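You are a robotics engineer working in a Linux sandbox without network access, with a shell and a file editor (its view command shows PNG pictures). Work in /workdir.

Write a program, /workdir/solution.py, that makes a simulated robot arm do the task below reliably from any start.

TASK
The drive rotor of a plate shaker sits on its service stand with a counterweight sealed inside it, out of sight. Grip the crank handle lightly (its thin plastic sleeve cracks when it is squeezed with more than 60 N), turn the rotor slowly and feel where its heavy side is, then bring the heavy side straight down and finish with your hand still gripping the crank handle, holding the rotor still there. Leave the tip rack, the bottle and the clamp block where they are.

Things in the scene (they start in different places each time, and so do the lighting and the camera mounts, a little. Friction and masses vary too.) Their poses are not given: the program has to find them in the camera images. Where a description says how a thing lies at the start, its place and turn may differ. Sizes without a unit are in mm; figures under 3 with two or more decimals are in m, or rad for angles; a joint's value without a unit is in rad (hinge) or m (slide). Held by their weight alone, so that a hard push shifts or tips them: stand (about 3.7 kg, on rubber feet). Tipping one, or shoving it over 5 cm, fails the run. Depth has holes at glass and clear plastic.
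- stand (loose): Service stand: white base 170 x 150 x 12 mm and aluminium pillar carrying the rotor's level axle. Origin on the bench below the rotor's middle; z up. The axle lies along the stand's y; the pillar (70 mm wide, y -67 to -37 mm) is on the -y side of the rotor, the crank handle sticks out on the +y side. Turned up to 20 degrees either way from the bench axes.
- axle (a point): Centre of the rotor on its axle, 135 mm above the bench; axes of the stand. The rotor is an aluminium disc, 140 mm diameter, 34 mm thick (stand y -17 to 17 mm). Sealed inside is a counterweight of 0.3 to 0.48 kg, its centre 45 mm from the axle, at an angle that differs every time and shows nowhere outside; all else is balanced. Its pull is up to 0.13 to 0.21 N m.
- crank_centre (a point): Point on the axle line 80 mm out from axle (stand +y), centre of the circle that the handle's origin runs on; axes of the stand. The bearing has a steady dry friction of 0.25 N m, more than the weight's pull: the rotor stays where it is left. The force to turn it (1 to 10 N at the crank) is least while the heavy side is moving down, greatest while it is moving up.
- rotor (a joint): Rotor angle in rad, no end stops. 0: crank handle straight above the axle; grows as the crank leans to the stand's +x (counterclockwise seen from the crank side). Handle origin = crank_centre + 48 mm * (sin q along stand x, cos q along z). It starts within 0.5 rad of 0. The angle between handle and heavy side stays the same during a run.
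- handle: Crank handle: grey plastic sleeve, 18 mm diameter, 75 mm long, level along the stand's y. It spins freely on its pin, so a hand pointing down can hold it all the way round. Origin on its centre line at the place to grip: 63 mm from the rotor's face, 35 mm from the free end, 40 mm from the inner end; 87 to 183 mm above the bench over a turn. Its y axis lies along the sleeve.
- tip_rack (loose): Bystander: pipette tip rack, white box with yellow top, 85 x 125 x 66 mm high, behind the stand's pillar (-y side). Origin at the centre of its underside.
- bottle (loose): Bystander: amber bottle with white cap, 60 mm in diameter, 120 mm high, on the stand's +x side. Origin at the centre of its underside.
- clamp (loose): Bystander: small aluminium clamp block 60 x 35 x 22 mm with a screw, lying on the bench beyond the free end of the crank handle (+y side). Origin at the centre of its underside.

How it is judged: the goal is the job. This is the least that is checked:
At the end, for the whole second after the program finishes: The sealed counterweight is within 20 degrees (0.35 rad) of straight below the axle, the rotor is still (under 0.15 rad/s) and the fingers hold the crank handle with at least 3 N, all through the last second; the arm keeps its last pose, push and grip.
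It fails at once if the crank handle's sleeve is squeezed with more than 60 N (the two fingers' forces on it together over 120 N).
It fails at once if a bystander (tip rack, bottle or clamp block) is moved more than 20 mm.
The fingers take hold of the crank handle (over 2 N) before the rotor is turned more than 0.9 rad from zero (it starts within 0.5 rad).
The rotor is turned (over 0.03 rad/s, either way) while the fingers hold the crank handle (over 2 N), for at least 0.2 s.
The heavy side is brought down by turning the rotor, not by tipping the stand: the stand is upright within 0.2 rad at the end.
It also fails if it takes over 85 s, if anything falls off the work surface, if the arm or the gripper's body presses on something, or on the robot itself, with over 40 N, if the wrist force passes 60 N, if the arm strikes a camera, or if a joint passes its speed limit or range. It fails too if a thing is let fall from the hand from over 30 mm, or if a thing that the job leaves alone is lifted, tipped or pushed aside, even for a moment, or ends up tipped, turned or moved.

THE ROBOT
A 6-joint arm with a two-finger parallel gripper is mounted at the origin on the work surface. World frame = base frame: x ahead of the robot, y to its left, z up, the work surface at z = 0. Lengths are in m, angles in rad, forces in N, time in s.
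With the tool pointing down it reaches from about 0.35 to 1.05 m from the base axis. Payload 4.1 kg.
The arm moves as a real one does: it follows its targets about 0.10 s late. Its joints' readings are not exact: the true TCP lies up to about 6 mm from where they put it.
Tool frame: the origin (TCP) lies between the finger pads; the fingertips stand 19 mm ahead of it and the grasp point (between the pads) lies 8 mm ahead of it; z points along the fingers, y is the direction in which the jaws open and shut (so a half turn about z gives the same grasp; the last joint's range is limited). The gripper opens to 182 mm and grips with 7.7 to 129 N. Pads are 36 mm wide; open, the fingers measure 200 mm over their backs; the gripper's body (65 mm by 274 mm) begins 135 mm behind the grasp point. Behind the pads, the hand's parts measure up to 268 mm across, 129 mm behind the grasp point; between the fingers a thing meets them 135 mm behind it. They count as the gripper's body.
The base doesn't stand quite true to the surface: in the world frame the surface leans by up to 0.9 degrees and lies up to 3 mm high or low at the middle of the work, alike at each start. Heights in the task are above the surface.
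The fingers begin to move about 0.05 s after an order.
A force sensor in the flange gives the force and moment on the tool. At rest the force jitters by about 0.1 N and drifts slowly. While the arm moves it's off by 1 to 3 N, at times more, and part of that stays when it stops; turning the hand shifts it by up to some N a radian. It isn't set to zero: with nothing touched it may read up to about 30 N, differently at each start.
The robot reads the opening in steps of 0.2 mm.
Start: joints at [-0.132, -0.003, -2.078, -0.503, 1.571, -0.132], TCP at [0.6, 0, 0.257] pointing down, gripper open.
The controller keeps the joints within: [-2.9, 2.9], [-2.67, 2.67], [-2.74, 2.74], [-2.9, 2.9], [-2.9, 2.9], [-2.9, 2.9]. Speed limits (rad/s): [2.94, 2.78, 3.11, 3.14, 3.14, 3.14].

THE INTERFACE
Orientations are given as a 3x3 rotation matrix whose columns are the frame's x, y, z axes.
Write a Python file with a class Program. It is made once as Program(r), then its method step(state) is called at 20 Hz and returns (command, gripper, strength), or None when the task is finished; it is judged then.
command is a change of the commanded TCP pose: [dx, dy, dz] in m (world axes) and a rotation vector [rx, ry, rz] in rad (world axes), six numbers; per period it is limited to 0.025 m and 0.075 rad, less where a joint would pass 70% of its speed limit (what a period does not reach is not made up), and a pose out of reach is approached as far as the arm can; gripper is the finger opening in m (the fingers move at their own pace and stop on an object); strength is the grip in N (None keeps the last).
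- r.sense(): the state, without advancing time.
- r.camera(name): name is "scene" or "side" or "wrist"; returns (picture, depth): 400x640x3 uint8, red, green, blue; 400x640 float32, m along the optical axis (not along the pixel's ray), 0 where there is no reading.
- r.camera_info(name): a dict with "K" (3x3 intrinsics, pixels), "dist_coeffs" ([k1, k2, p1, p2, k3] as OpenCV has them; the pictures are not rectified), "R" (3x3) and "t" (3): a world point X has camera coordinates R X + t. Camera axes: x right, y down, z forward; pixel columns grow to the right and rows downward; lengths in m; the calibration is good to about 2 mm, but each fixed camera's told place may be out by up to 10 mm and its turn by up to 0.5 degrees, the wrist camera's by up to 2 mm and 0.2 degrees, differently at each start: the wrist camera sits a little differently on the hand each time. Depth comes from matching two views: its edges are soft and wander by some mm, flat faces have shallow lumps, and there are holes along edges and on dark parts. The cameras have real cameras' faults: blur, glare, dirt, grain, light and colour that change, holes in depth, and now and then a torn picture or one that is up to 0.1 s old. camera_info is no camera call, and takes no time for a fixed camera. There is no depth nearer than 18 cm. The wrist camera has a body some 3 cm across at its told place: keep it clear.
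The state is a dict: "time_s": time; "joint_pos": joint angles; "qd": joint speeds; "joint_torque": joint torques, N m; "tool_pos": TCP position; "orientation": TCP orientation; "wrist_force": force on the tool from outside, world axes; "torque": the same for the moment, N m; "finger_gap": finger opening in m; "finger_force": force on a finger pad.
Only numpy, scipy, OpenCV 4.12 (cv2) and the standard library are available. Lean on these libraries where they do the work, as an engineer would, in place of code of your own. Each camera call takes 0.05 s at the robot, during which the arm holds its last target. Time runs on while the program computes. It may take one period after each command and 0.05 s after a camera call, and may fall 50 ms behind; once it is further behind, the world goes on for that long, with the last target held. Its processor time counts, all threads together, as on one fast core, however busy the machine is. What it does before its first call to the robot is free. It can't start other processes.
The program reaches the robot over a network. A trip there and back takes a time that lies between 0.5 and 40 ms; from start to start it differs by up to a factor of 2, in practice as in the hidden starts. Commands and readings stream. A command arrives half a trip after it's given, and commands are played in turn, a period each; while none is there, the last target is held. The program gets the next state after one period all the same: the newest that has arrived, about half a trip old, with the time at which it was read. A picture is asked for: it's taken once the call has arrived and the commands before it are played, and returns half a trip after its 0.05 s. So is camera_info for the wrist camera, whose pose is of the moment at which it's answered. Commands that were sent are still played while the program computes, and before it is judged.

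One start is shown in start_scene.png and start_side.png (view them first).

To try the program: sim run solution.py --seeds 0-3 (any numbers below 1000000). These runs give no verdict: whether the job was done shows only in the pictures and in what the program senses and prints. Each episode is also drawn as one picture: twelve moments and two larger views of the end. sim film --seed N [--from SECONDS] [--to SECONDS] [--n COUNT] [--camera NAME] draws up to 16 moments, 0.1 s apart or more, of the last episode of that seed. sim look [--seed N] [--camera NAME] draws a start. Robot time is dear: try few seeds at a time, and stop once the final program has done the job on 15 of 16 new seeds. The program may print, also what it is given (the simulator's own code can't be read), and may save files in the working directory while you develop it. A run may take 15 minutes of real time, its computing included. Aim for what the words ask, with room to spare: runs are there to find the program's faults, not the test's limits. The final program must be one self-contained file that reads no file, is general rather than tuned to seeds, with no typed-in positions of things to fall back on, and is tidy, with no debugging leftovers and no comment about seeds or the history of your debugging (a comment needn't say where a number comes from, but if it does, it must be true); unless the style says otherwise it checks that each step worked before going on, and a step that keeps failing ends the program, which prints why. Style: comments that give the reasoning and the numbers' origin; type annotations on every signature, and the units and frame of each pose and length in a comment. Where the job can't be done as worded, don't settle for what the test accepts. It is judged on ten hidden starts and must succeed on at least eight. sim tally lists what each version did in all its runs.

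View /workdir/start_scene.png

View /workdir/start_side.png

```bash
cd /workdir; ls -la; sim --help; sim run --help; sim look --help; sim film --help; nproc; python3 -V
```

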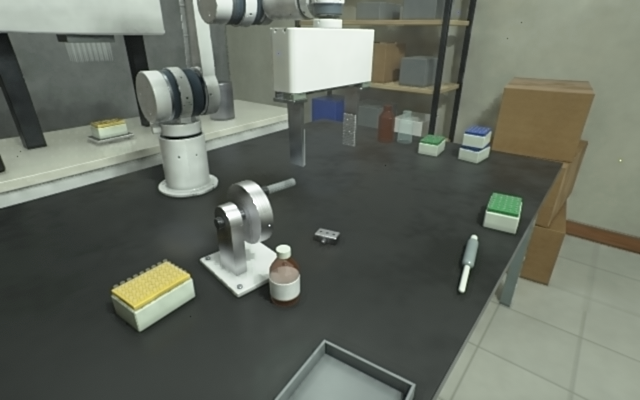

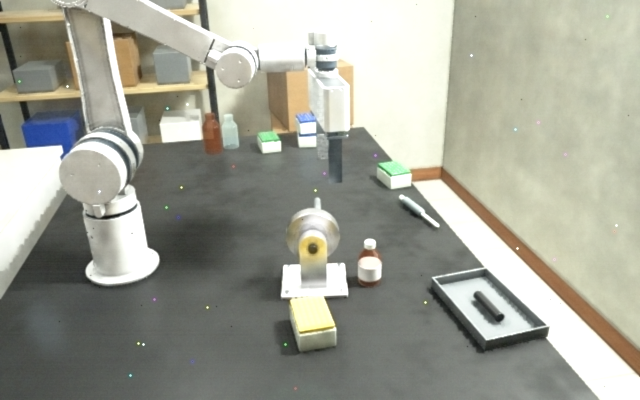

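```text
total 572
drwxr-xr-x  3 agent agent   4096 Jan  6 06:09 .
drwxr-xr-x 23 root  root    4096 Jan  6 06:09 ..
drwxr-xr-x  2 agent agent   4096 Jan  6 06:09 pics
-rw-r--r--  1 agent agent 272025 Jan  1  1970 start_scene.png
-rw-r--r--  1 agent agent 297923 Jan  1  1970 start_side.png
usage: sim [-h] {run,look,film,tally} ...

positional arguments:
  {run,look,film,tally}

options:
  -h, --help            show this help message and exit
usage: sim run [-h] [--seeds SEEDS] [--film] program

positional arguments:
  program

options:
  -h, --help     show this help message and exit
  --seeds SEEDS
  --film
usage: sim look [-h] [--seed SEED] [--camera CAMERA]

options:
  -h, --help       show this help message and exit
  --seed SEED
  --camera CAMERA
usage: sim film [-h] [--seed SEED] [--from START] [--to STOP] [--n N]
                [--camera CAMERA]

options:
  -h, --help       show this help message and exit
  --seed SEED
  --from START
  --to STOP
  --n N
  --camera CAMERA
4
Python 3.13.15
```

```bash
cd /workdir; mkdir -p dev; cat > dev/probe.py <<'E'
import numpy as np, pickle, time
class Program:
    def __init__(s,r):
        s.r=r; s.g=s.run()
    def step(s,st):
        s.st=st
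        return next(s.g,None)
    def snap(s,names):
        o={}
        for n in names:
            o[n]=(s.r.camera(n),s.r.camera_info(n))
        o['st']=s.r.sense()
        return o
    def run(s):
        D=[s.snap(['scene','side','wrist'])]
        print(s.st); print(D[0]['wrist'][1])
        for i in range(20): yield [0,0,.005,0,0,0],.182,20
        for i in range(10): yield [0]*6,.182,20
        D.append(s.snap(['scene','side','wrist']))
        pickle.dump(D,open('dev/probe_%d.pkl'%(time.time()*10%1e6),'wb'))
E
sim run dev/probe.py --seeds 0-2; ls dev pics
```

```text
seed 0: ran (3.33 s)
  peaks (forces smoothed over 0.04 s; joint_speed as a share of its limit): {'wrist_N': 2.14, 'joint_speed': 0.09}
  printed:
    {'time_s': 0.0, 'joint_pos': array([-0.13149983, -0.00295473, -2.07835242, -0.50316242,  1.57080371,
           -0.13150529]), 'qd': array([ 0.0004628 , -0.00026766, -0.00217169, -0.00148684, -0.00124193,
           -0.00017292]), 'joint_torque': array([-9.65108514e-02, -2.86216461e+01,  2.86742782e+01, -6.47130724e+00,
           -1.84243105e-02,  2.86210960e-03]), 'tool_pos': array([5.99555695e-01, 8.85086342e-05, 2.56763439e-01]), 'orientation': array([[ 9.99998984e-01,  5.31113818e-06, -1.42555543e-03],
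           [ 5.59054387e-06, -9.99999981e-01,  1.95993862e-04],
           [-1.42555436e-03, -1.96001633e-04, -9.99998965e-01]]), 'wrist_force': array([  5.37598735,  10.04833656, -16.81282675]), 'torque': array([ 0.18945652, -0.13597084, -0.01928796]), 'finger_force': 0.0, 'finger_gap': 0.18218199999999998}
    {'K': array([[391.39,   0.  , 319.61],
           [  0.  , 390.83, 195.37],
           [  0.  ,   0.  ,   1.  ]]), 'dist_coeffs': array([-5.494e-02,  6.203e-02,  2.200e-04, -4.000e-05, -2.105e-02]), 'R': array([[-1.28344005e-03, -9.99999083e-01, -4.33045523e-04],
           [-9.79094506e-01,  1.16852763e-03,  2.03402513e-01],
           [-2.03401821e-01,  6.85047425e-04, -9.79095108e-01]]), 't': array([0.0168955 , 0.56163089, 0.60730738])}
seed 1: ran (3.3 s, 0.06 s of it while the program computed)
  peaks (forces smoothed over 0.04 s; joint_speed as a share of its limit): {'wrist_N': 2.14, 'joint_speed': 0.09}
  printed:
    {'time_s': 0.0, 'joint_pos': array([-0.13149732, -0.00295243, -2.07835591, -0.50316491,  1.57080442,
           -0.13149866]), 'qd': array([-0.00020315,  0.00020179, -0.00202966, -0.00112613,  0.00061118,
            0.00066735]), 'joint_torque': array([-9.49750649e-02, -2.86309330e+01,  2.86777834e+01, -6.47025549e+00,
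           -1.05982843e-02,  6.62436648e-03]), 'tool_pos': array([5.99554589e-01, 9.03688326e-05, 2.56760547e-01]), 'orientation': array([[ 9.99998979e-01,  1.18775364e-06, -1.42873106e-03],
           [ 1.46939256e-06, -9.99999981e-01,  1.97124184e-04],
           [-1.42873080e-03, -1.97126082e-04, -9.99998960e-01]]), 'wrist_force': array([ 1.41781565, -9.78208241, -4.34088406]), 'torque': array([-0.01461914,  0.07106136, -0.14440183]), 'finger_force': 0.0, 'finger_gap': 0.18218199999999998}
    {'K': array([[391.39,   0.  , 319.61],
           [  0.  , 390.83, 195.37],
           [  0.  ,   0.  ,   1.  ]]), 'dist_coeffs': array([-5.494e-02,  6.203e-02,  2.200e-04, -4.000e-05, -2.105e-02]), 'R': array([[-1.28346489e-03, -9.99999083e-01, -4.33088308e-04],
           [-9.79094425e-01,  1.16854297e-03,  2.03402906e-01],
           [-2.03402214e-01,  6.85094836e-04, -9.79095026e-01]]), 't': array([0.01689764, 0.56163131, 0.60730552])}
seed 2: ran (3.36 s)
  peaks (forces smoothed over 0.04 s; joint_speed as a share of its limit): {'wrist_N': 2.13, 'joint_speed': 0.09}
  printed:
    {'time_s': 0.0, 'joint_pos': array([-0.13149395, -0.00295234, -2.0783543 , -0.50316265,  1.57080169,
           -0.13149665]), 'qd': array([-0.00032324, -0.00039947, -0.00059492, -0.00073859,  0.00014456,
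           -0.00088103]), 'joint_torque': array([-9.64854095e-02, -2.86371757e+01,  2.86740014e+01, -6.47144843e+00,
           -1.77816887e-02, -5.07225090e-03]), 'tool_pos': array([5.99554616e-01, 9.15717228e-05, 2.56760953e-01]), 'orientation': array([[ 9.99998978e-01,  2.55381107e-06, -1.42981744e-03],
           [ 2.83193236e-06, -9.99999981e-01,  1.94513256e-04],
           [-1.42981692e-03, -1.94517107e-04, -9.99998959e-01]]), 'wrist_force': array([ -0.40449052,  -3.56091862, -14.48226005]), 'torque': array([ 0.24899329, -0.02534226,  0.00119027]), 'finger_force': 0.0, 'finger_gap': 0.18218199999999998}
    {'K': array([[391.39,   0.  , 319.61],
           [  0.  , 390.83, 195.37],
           [  0.  ,   0.  ,   1.  ]]), 'dist_coeffs': array([-5.494e-02,  6.203e-02,  2.200e-04, -4.000e-05, -2.105e-02]), 'R': array([[-1.28342505e-03, -9.99999083e-01, -4.33056732e-04],
           [-9.79094424e-01,  1.16851038e-03,  2.03402909e-01],
           [-2.03402216e-01,  6.85055820e-04, -9.79095026e-01]]), 't': array([0.01690164, 0.56163372, 0.6073029 ])}
seed 0 drawn, picture: /workdir/pics/film_3_0.png
seed 1 drawn, picture: /workdir/pics/film_3_1.png
seed 2 drawn, picture: /workdir/pics/film_3_2.png
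3 run
dev:
probe.py
probe_157885.pkl
probe_157886.pkl

pics:
film_3_0.png
film_3_1.png
film_3_2.png
```

```bash
cd /workdir; cat > dev/v.py <<'E'
import pickle,glob,cv2,numpy as np
rows=[]
for f in sorted(glob.glob('dev/probe_*.pkl')):
    D=pickle.load(open(f,'rb'))
    for n in ['scene','side','wrist']:
        i=D[0][n][1]; print(n,-i['R'].T@i['t'],i['K'][0],i['dist_coeffs'])
    for d in D[1:]:
      ims=[];ds=[]
      for n in ['scene','side','wrist']:
        (im,de),i=d[n]
        ims.append(im[...,::-1]); lo,hi=(.25,.6) if n=='wrist' else (.5,1.5)
        c=cv2.applyColorMap(np.clip((de-lo)/(hi-lo)*255,0,255).astype('u1'),cv2.COLORMAP_TURBO); c[de==0]=0; ds.append(c)
      rows+= [np.hstack(ims),np.hstack(ds)]
cv2.imwrite('dev/v.png',np.vstack(rows))
E
python3 dev/v.py; python3 -c "import matplotlib"
```

View /workdir/dev/v.png

```text
scene [ 1.10106031 -0.62027815  0.51805219] [366.47777778   0.         319.5       ] [-0.05  0.06  0.    0.    0.  ]
side [ 0.32713777 -1.36037365  0.80830755] [534.63   0.   319.5 ] [0. 0. 0. 0. 0.]
wrist [0.67344089 0.01582931 0.48037664] [391.39   0.   319.61] [-5.494e-02  6.203e-02  2.200e-04 -4.000e-05 -2.105e-02]
scene [ 1.08297062 -0.62973365  0.5361467 ] [366.47777778   0.         319.5       ] [-0.05  0.06  0.    0.    0.  ]
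side [ 0.33020959 -1.38052625  0.77087049] [534.63   0.   319.5 ] [0. 0. 0. 0. 0.]
wrist [0.67343883 0.01582317 0.48038187] [391.39   0.   319.61] [-5.494e-02  6.203e-02  2.200e-04 -4.000e-05 -2.105e-02]
Traceback (most recent call last):
  File "<string>", line 1, in <module>
    import matplotlib
ModuleNotFoundError: No module named 'matplotlib'
```

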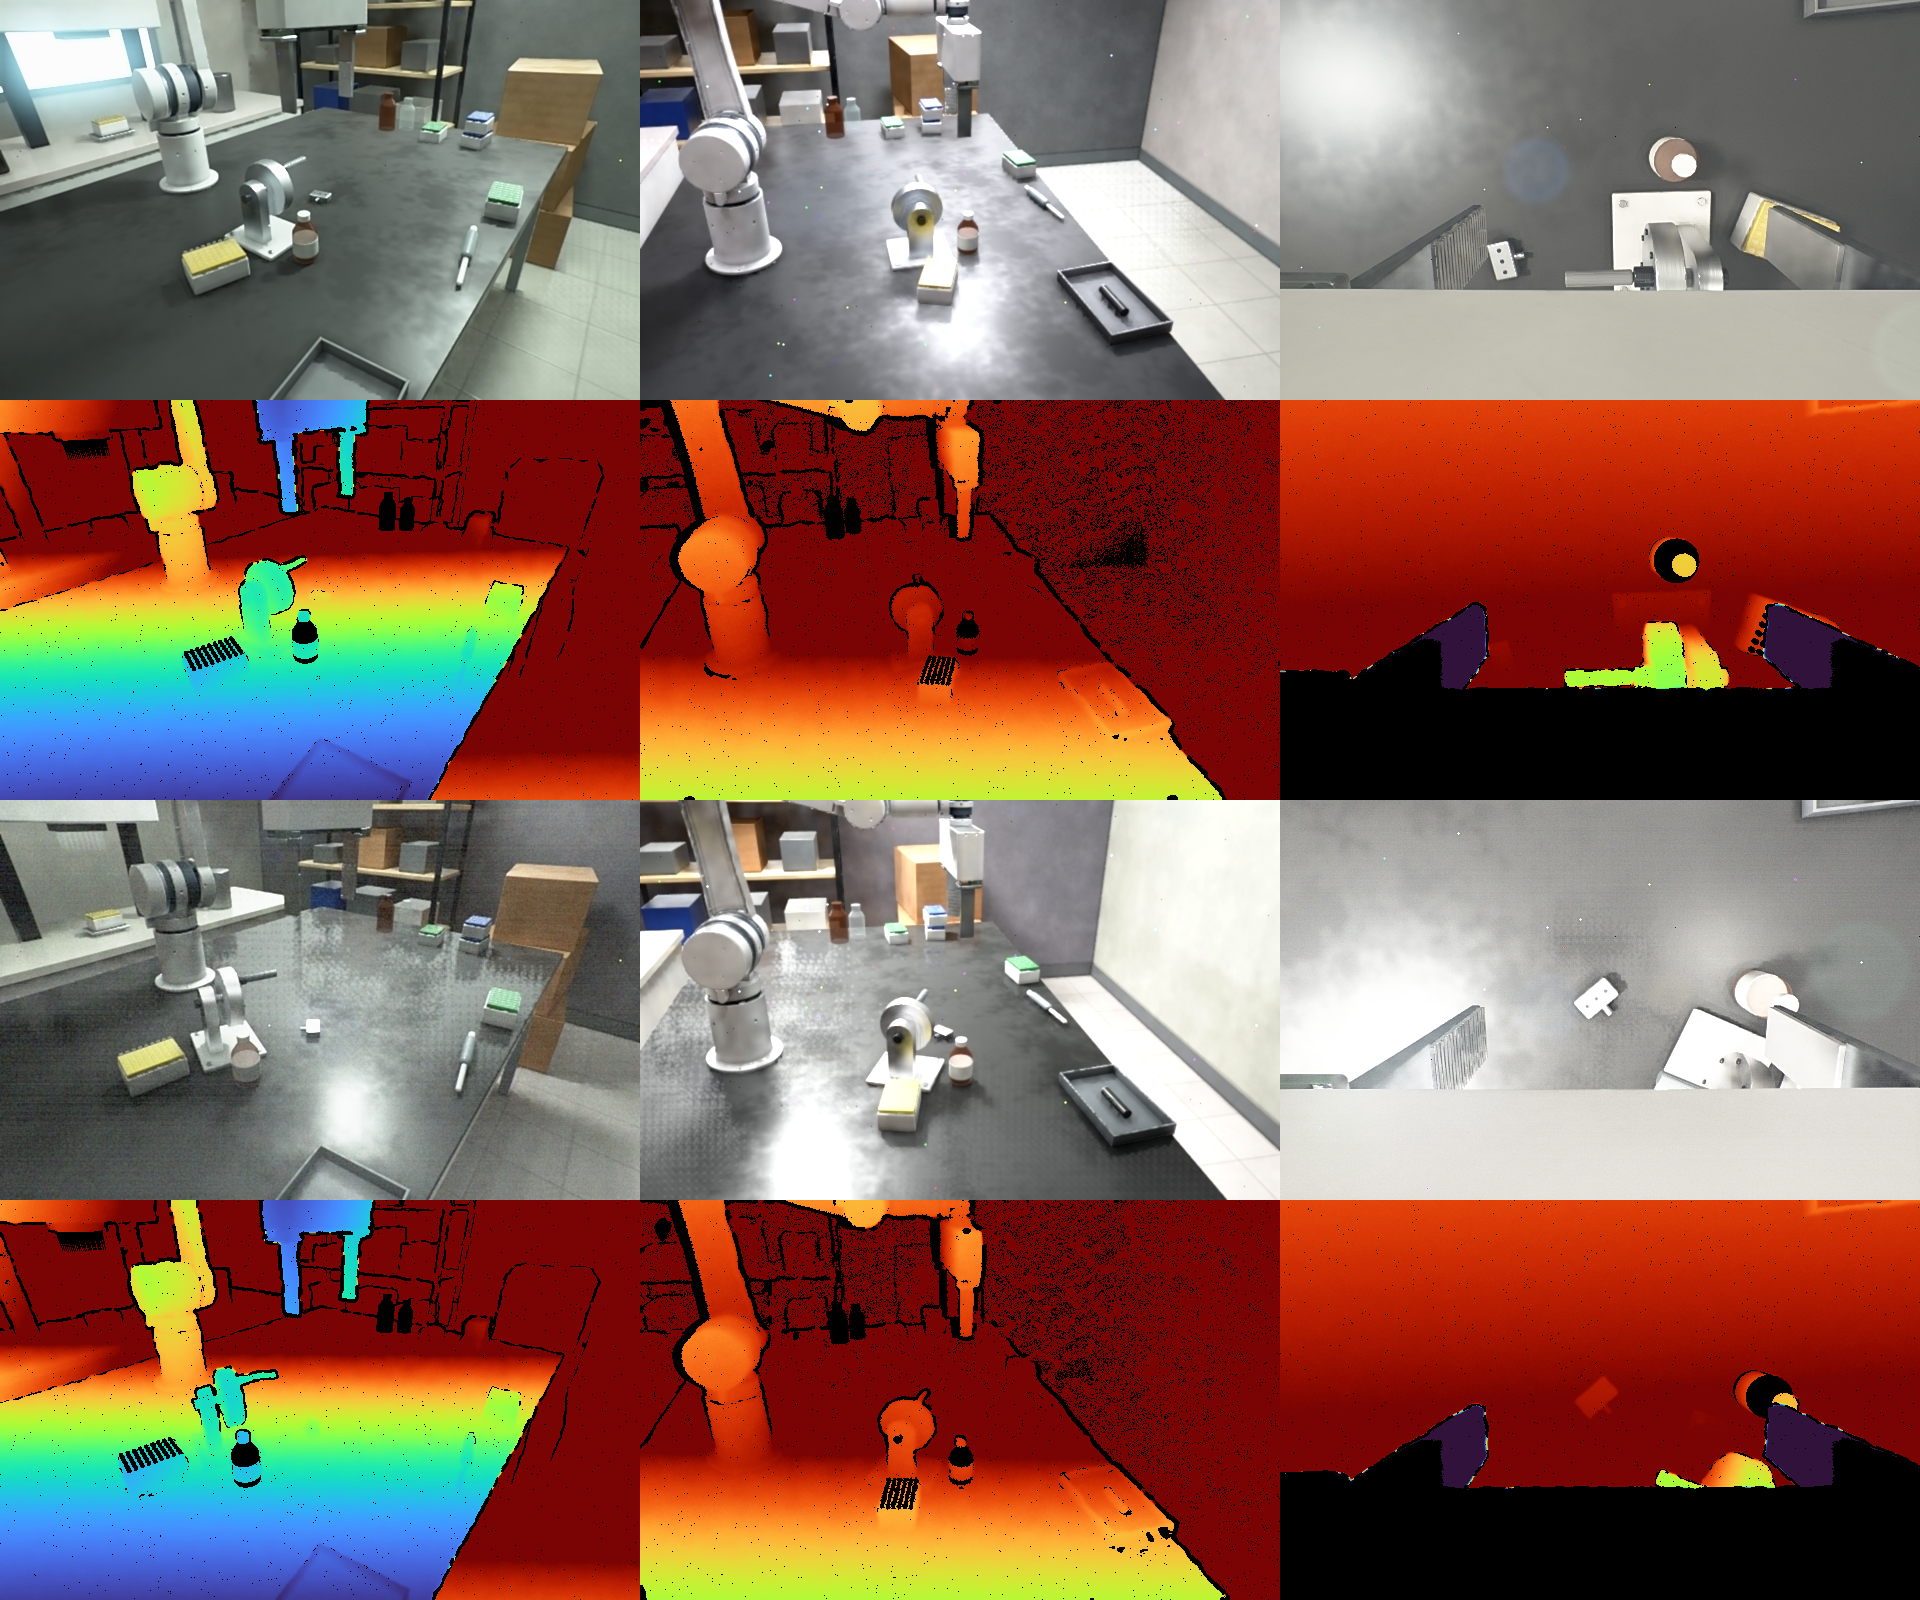

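```bash
cd /workdir; cat > dev/vis.py <<'E'
import numpy as np, cv2
from scipy.optimize import least_squares
from scipy import ndimage
def cloud(depth,info,stride=1):
    ok=(depth>0)&(cv2.dilate(depth,np.ones((3,3)))-cv2.erode(depth,np.ones((3,3)))<0.02)
    v,u=np.nonzero(ok[::stride,::stride]); v*=stride;u*=stride
    xy=cv2.undistortPoints(np.c_[u,v].astype('f8')[:,None],info['K'],info['dist_coeffs'])[:,0]
    return (np.c_[xy,np.ones(len(u))]*depth[v,u][:,None]-info['t'])@info['R']
E
cat > dev/v2.py <<'E'
import pickle,glob,sys; sys.path.insert(0,'dev')
from vis import *
rows=[]
for f in sorted(glob.glob('dev/probe_*.pkl')):
    D=pickle.load(open(f,'rb'))
    top=np.zeros((600,600,3),'u1'); sd=top.copy(); fr=top.copy()
    for n,c in zip(['side','scene','wrist'],[(255,100,0),(0,255,0),(0,0,255)]):
        (im,de),i=D[1][n]; P=cloud(de,i)
        P=P[(abs(P[:,0]-.55)<.2)&(abs(P[:,1]+.05)<.2)&(P[:,2]<.3)]
        print(n,np.median(P[:,2]))
        Q=P[P[:,2]>.13]
        for I,X,a,b in[(top,Q,(0,.35),(1,.15)),(sd,P,(0,.35),(2,.35)),(fr,P,(1,-.25),(2,.35))]:
            u=((X[:,a[0]]-a[1])*1500).astype(int); v=((b[1]-X[:,b[0]])*1500).astype(int)
            I[v.clip(0,599),u.clip(0,599)]=c
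    rows.append(np.hstack([top,sd,fr]))
cv2.imwrite('dev/v.png',np.vstack(rows))
E
python3 dev/v2.py
```

View /workdir/dev/v.png

```text
side 0.0034636510734411576
scene 0.0008040012515786721
wrist -0.005562875926859272
side 0.000180471358892381
scene 0.010281996350762334
wrist -0.006372965904298466
```

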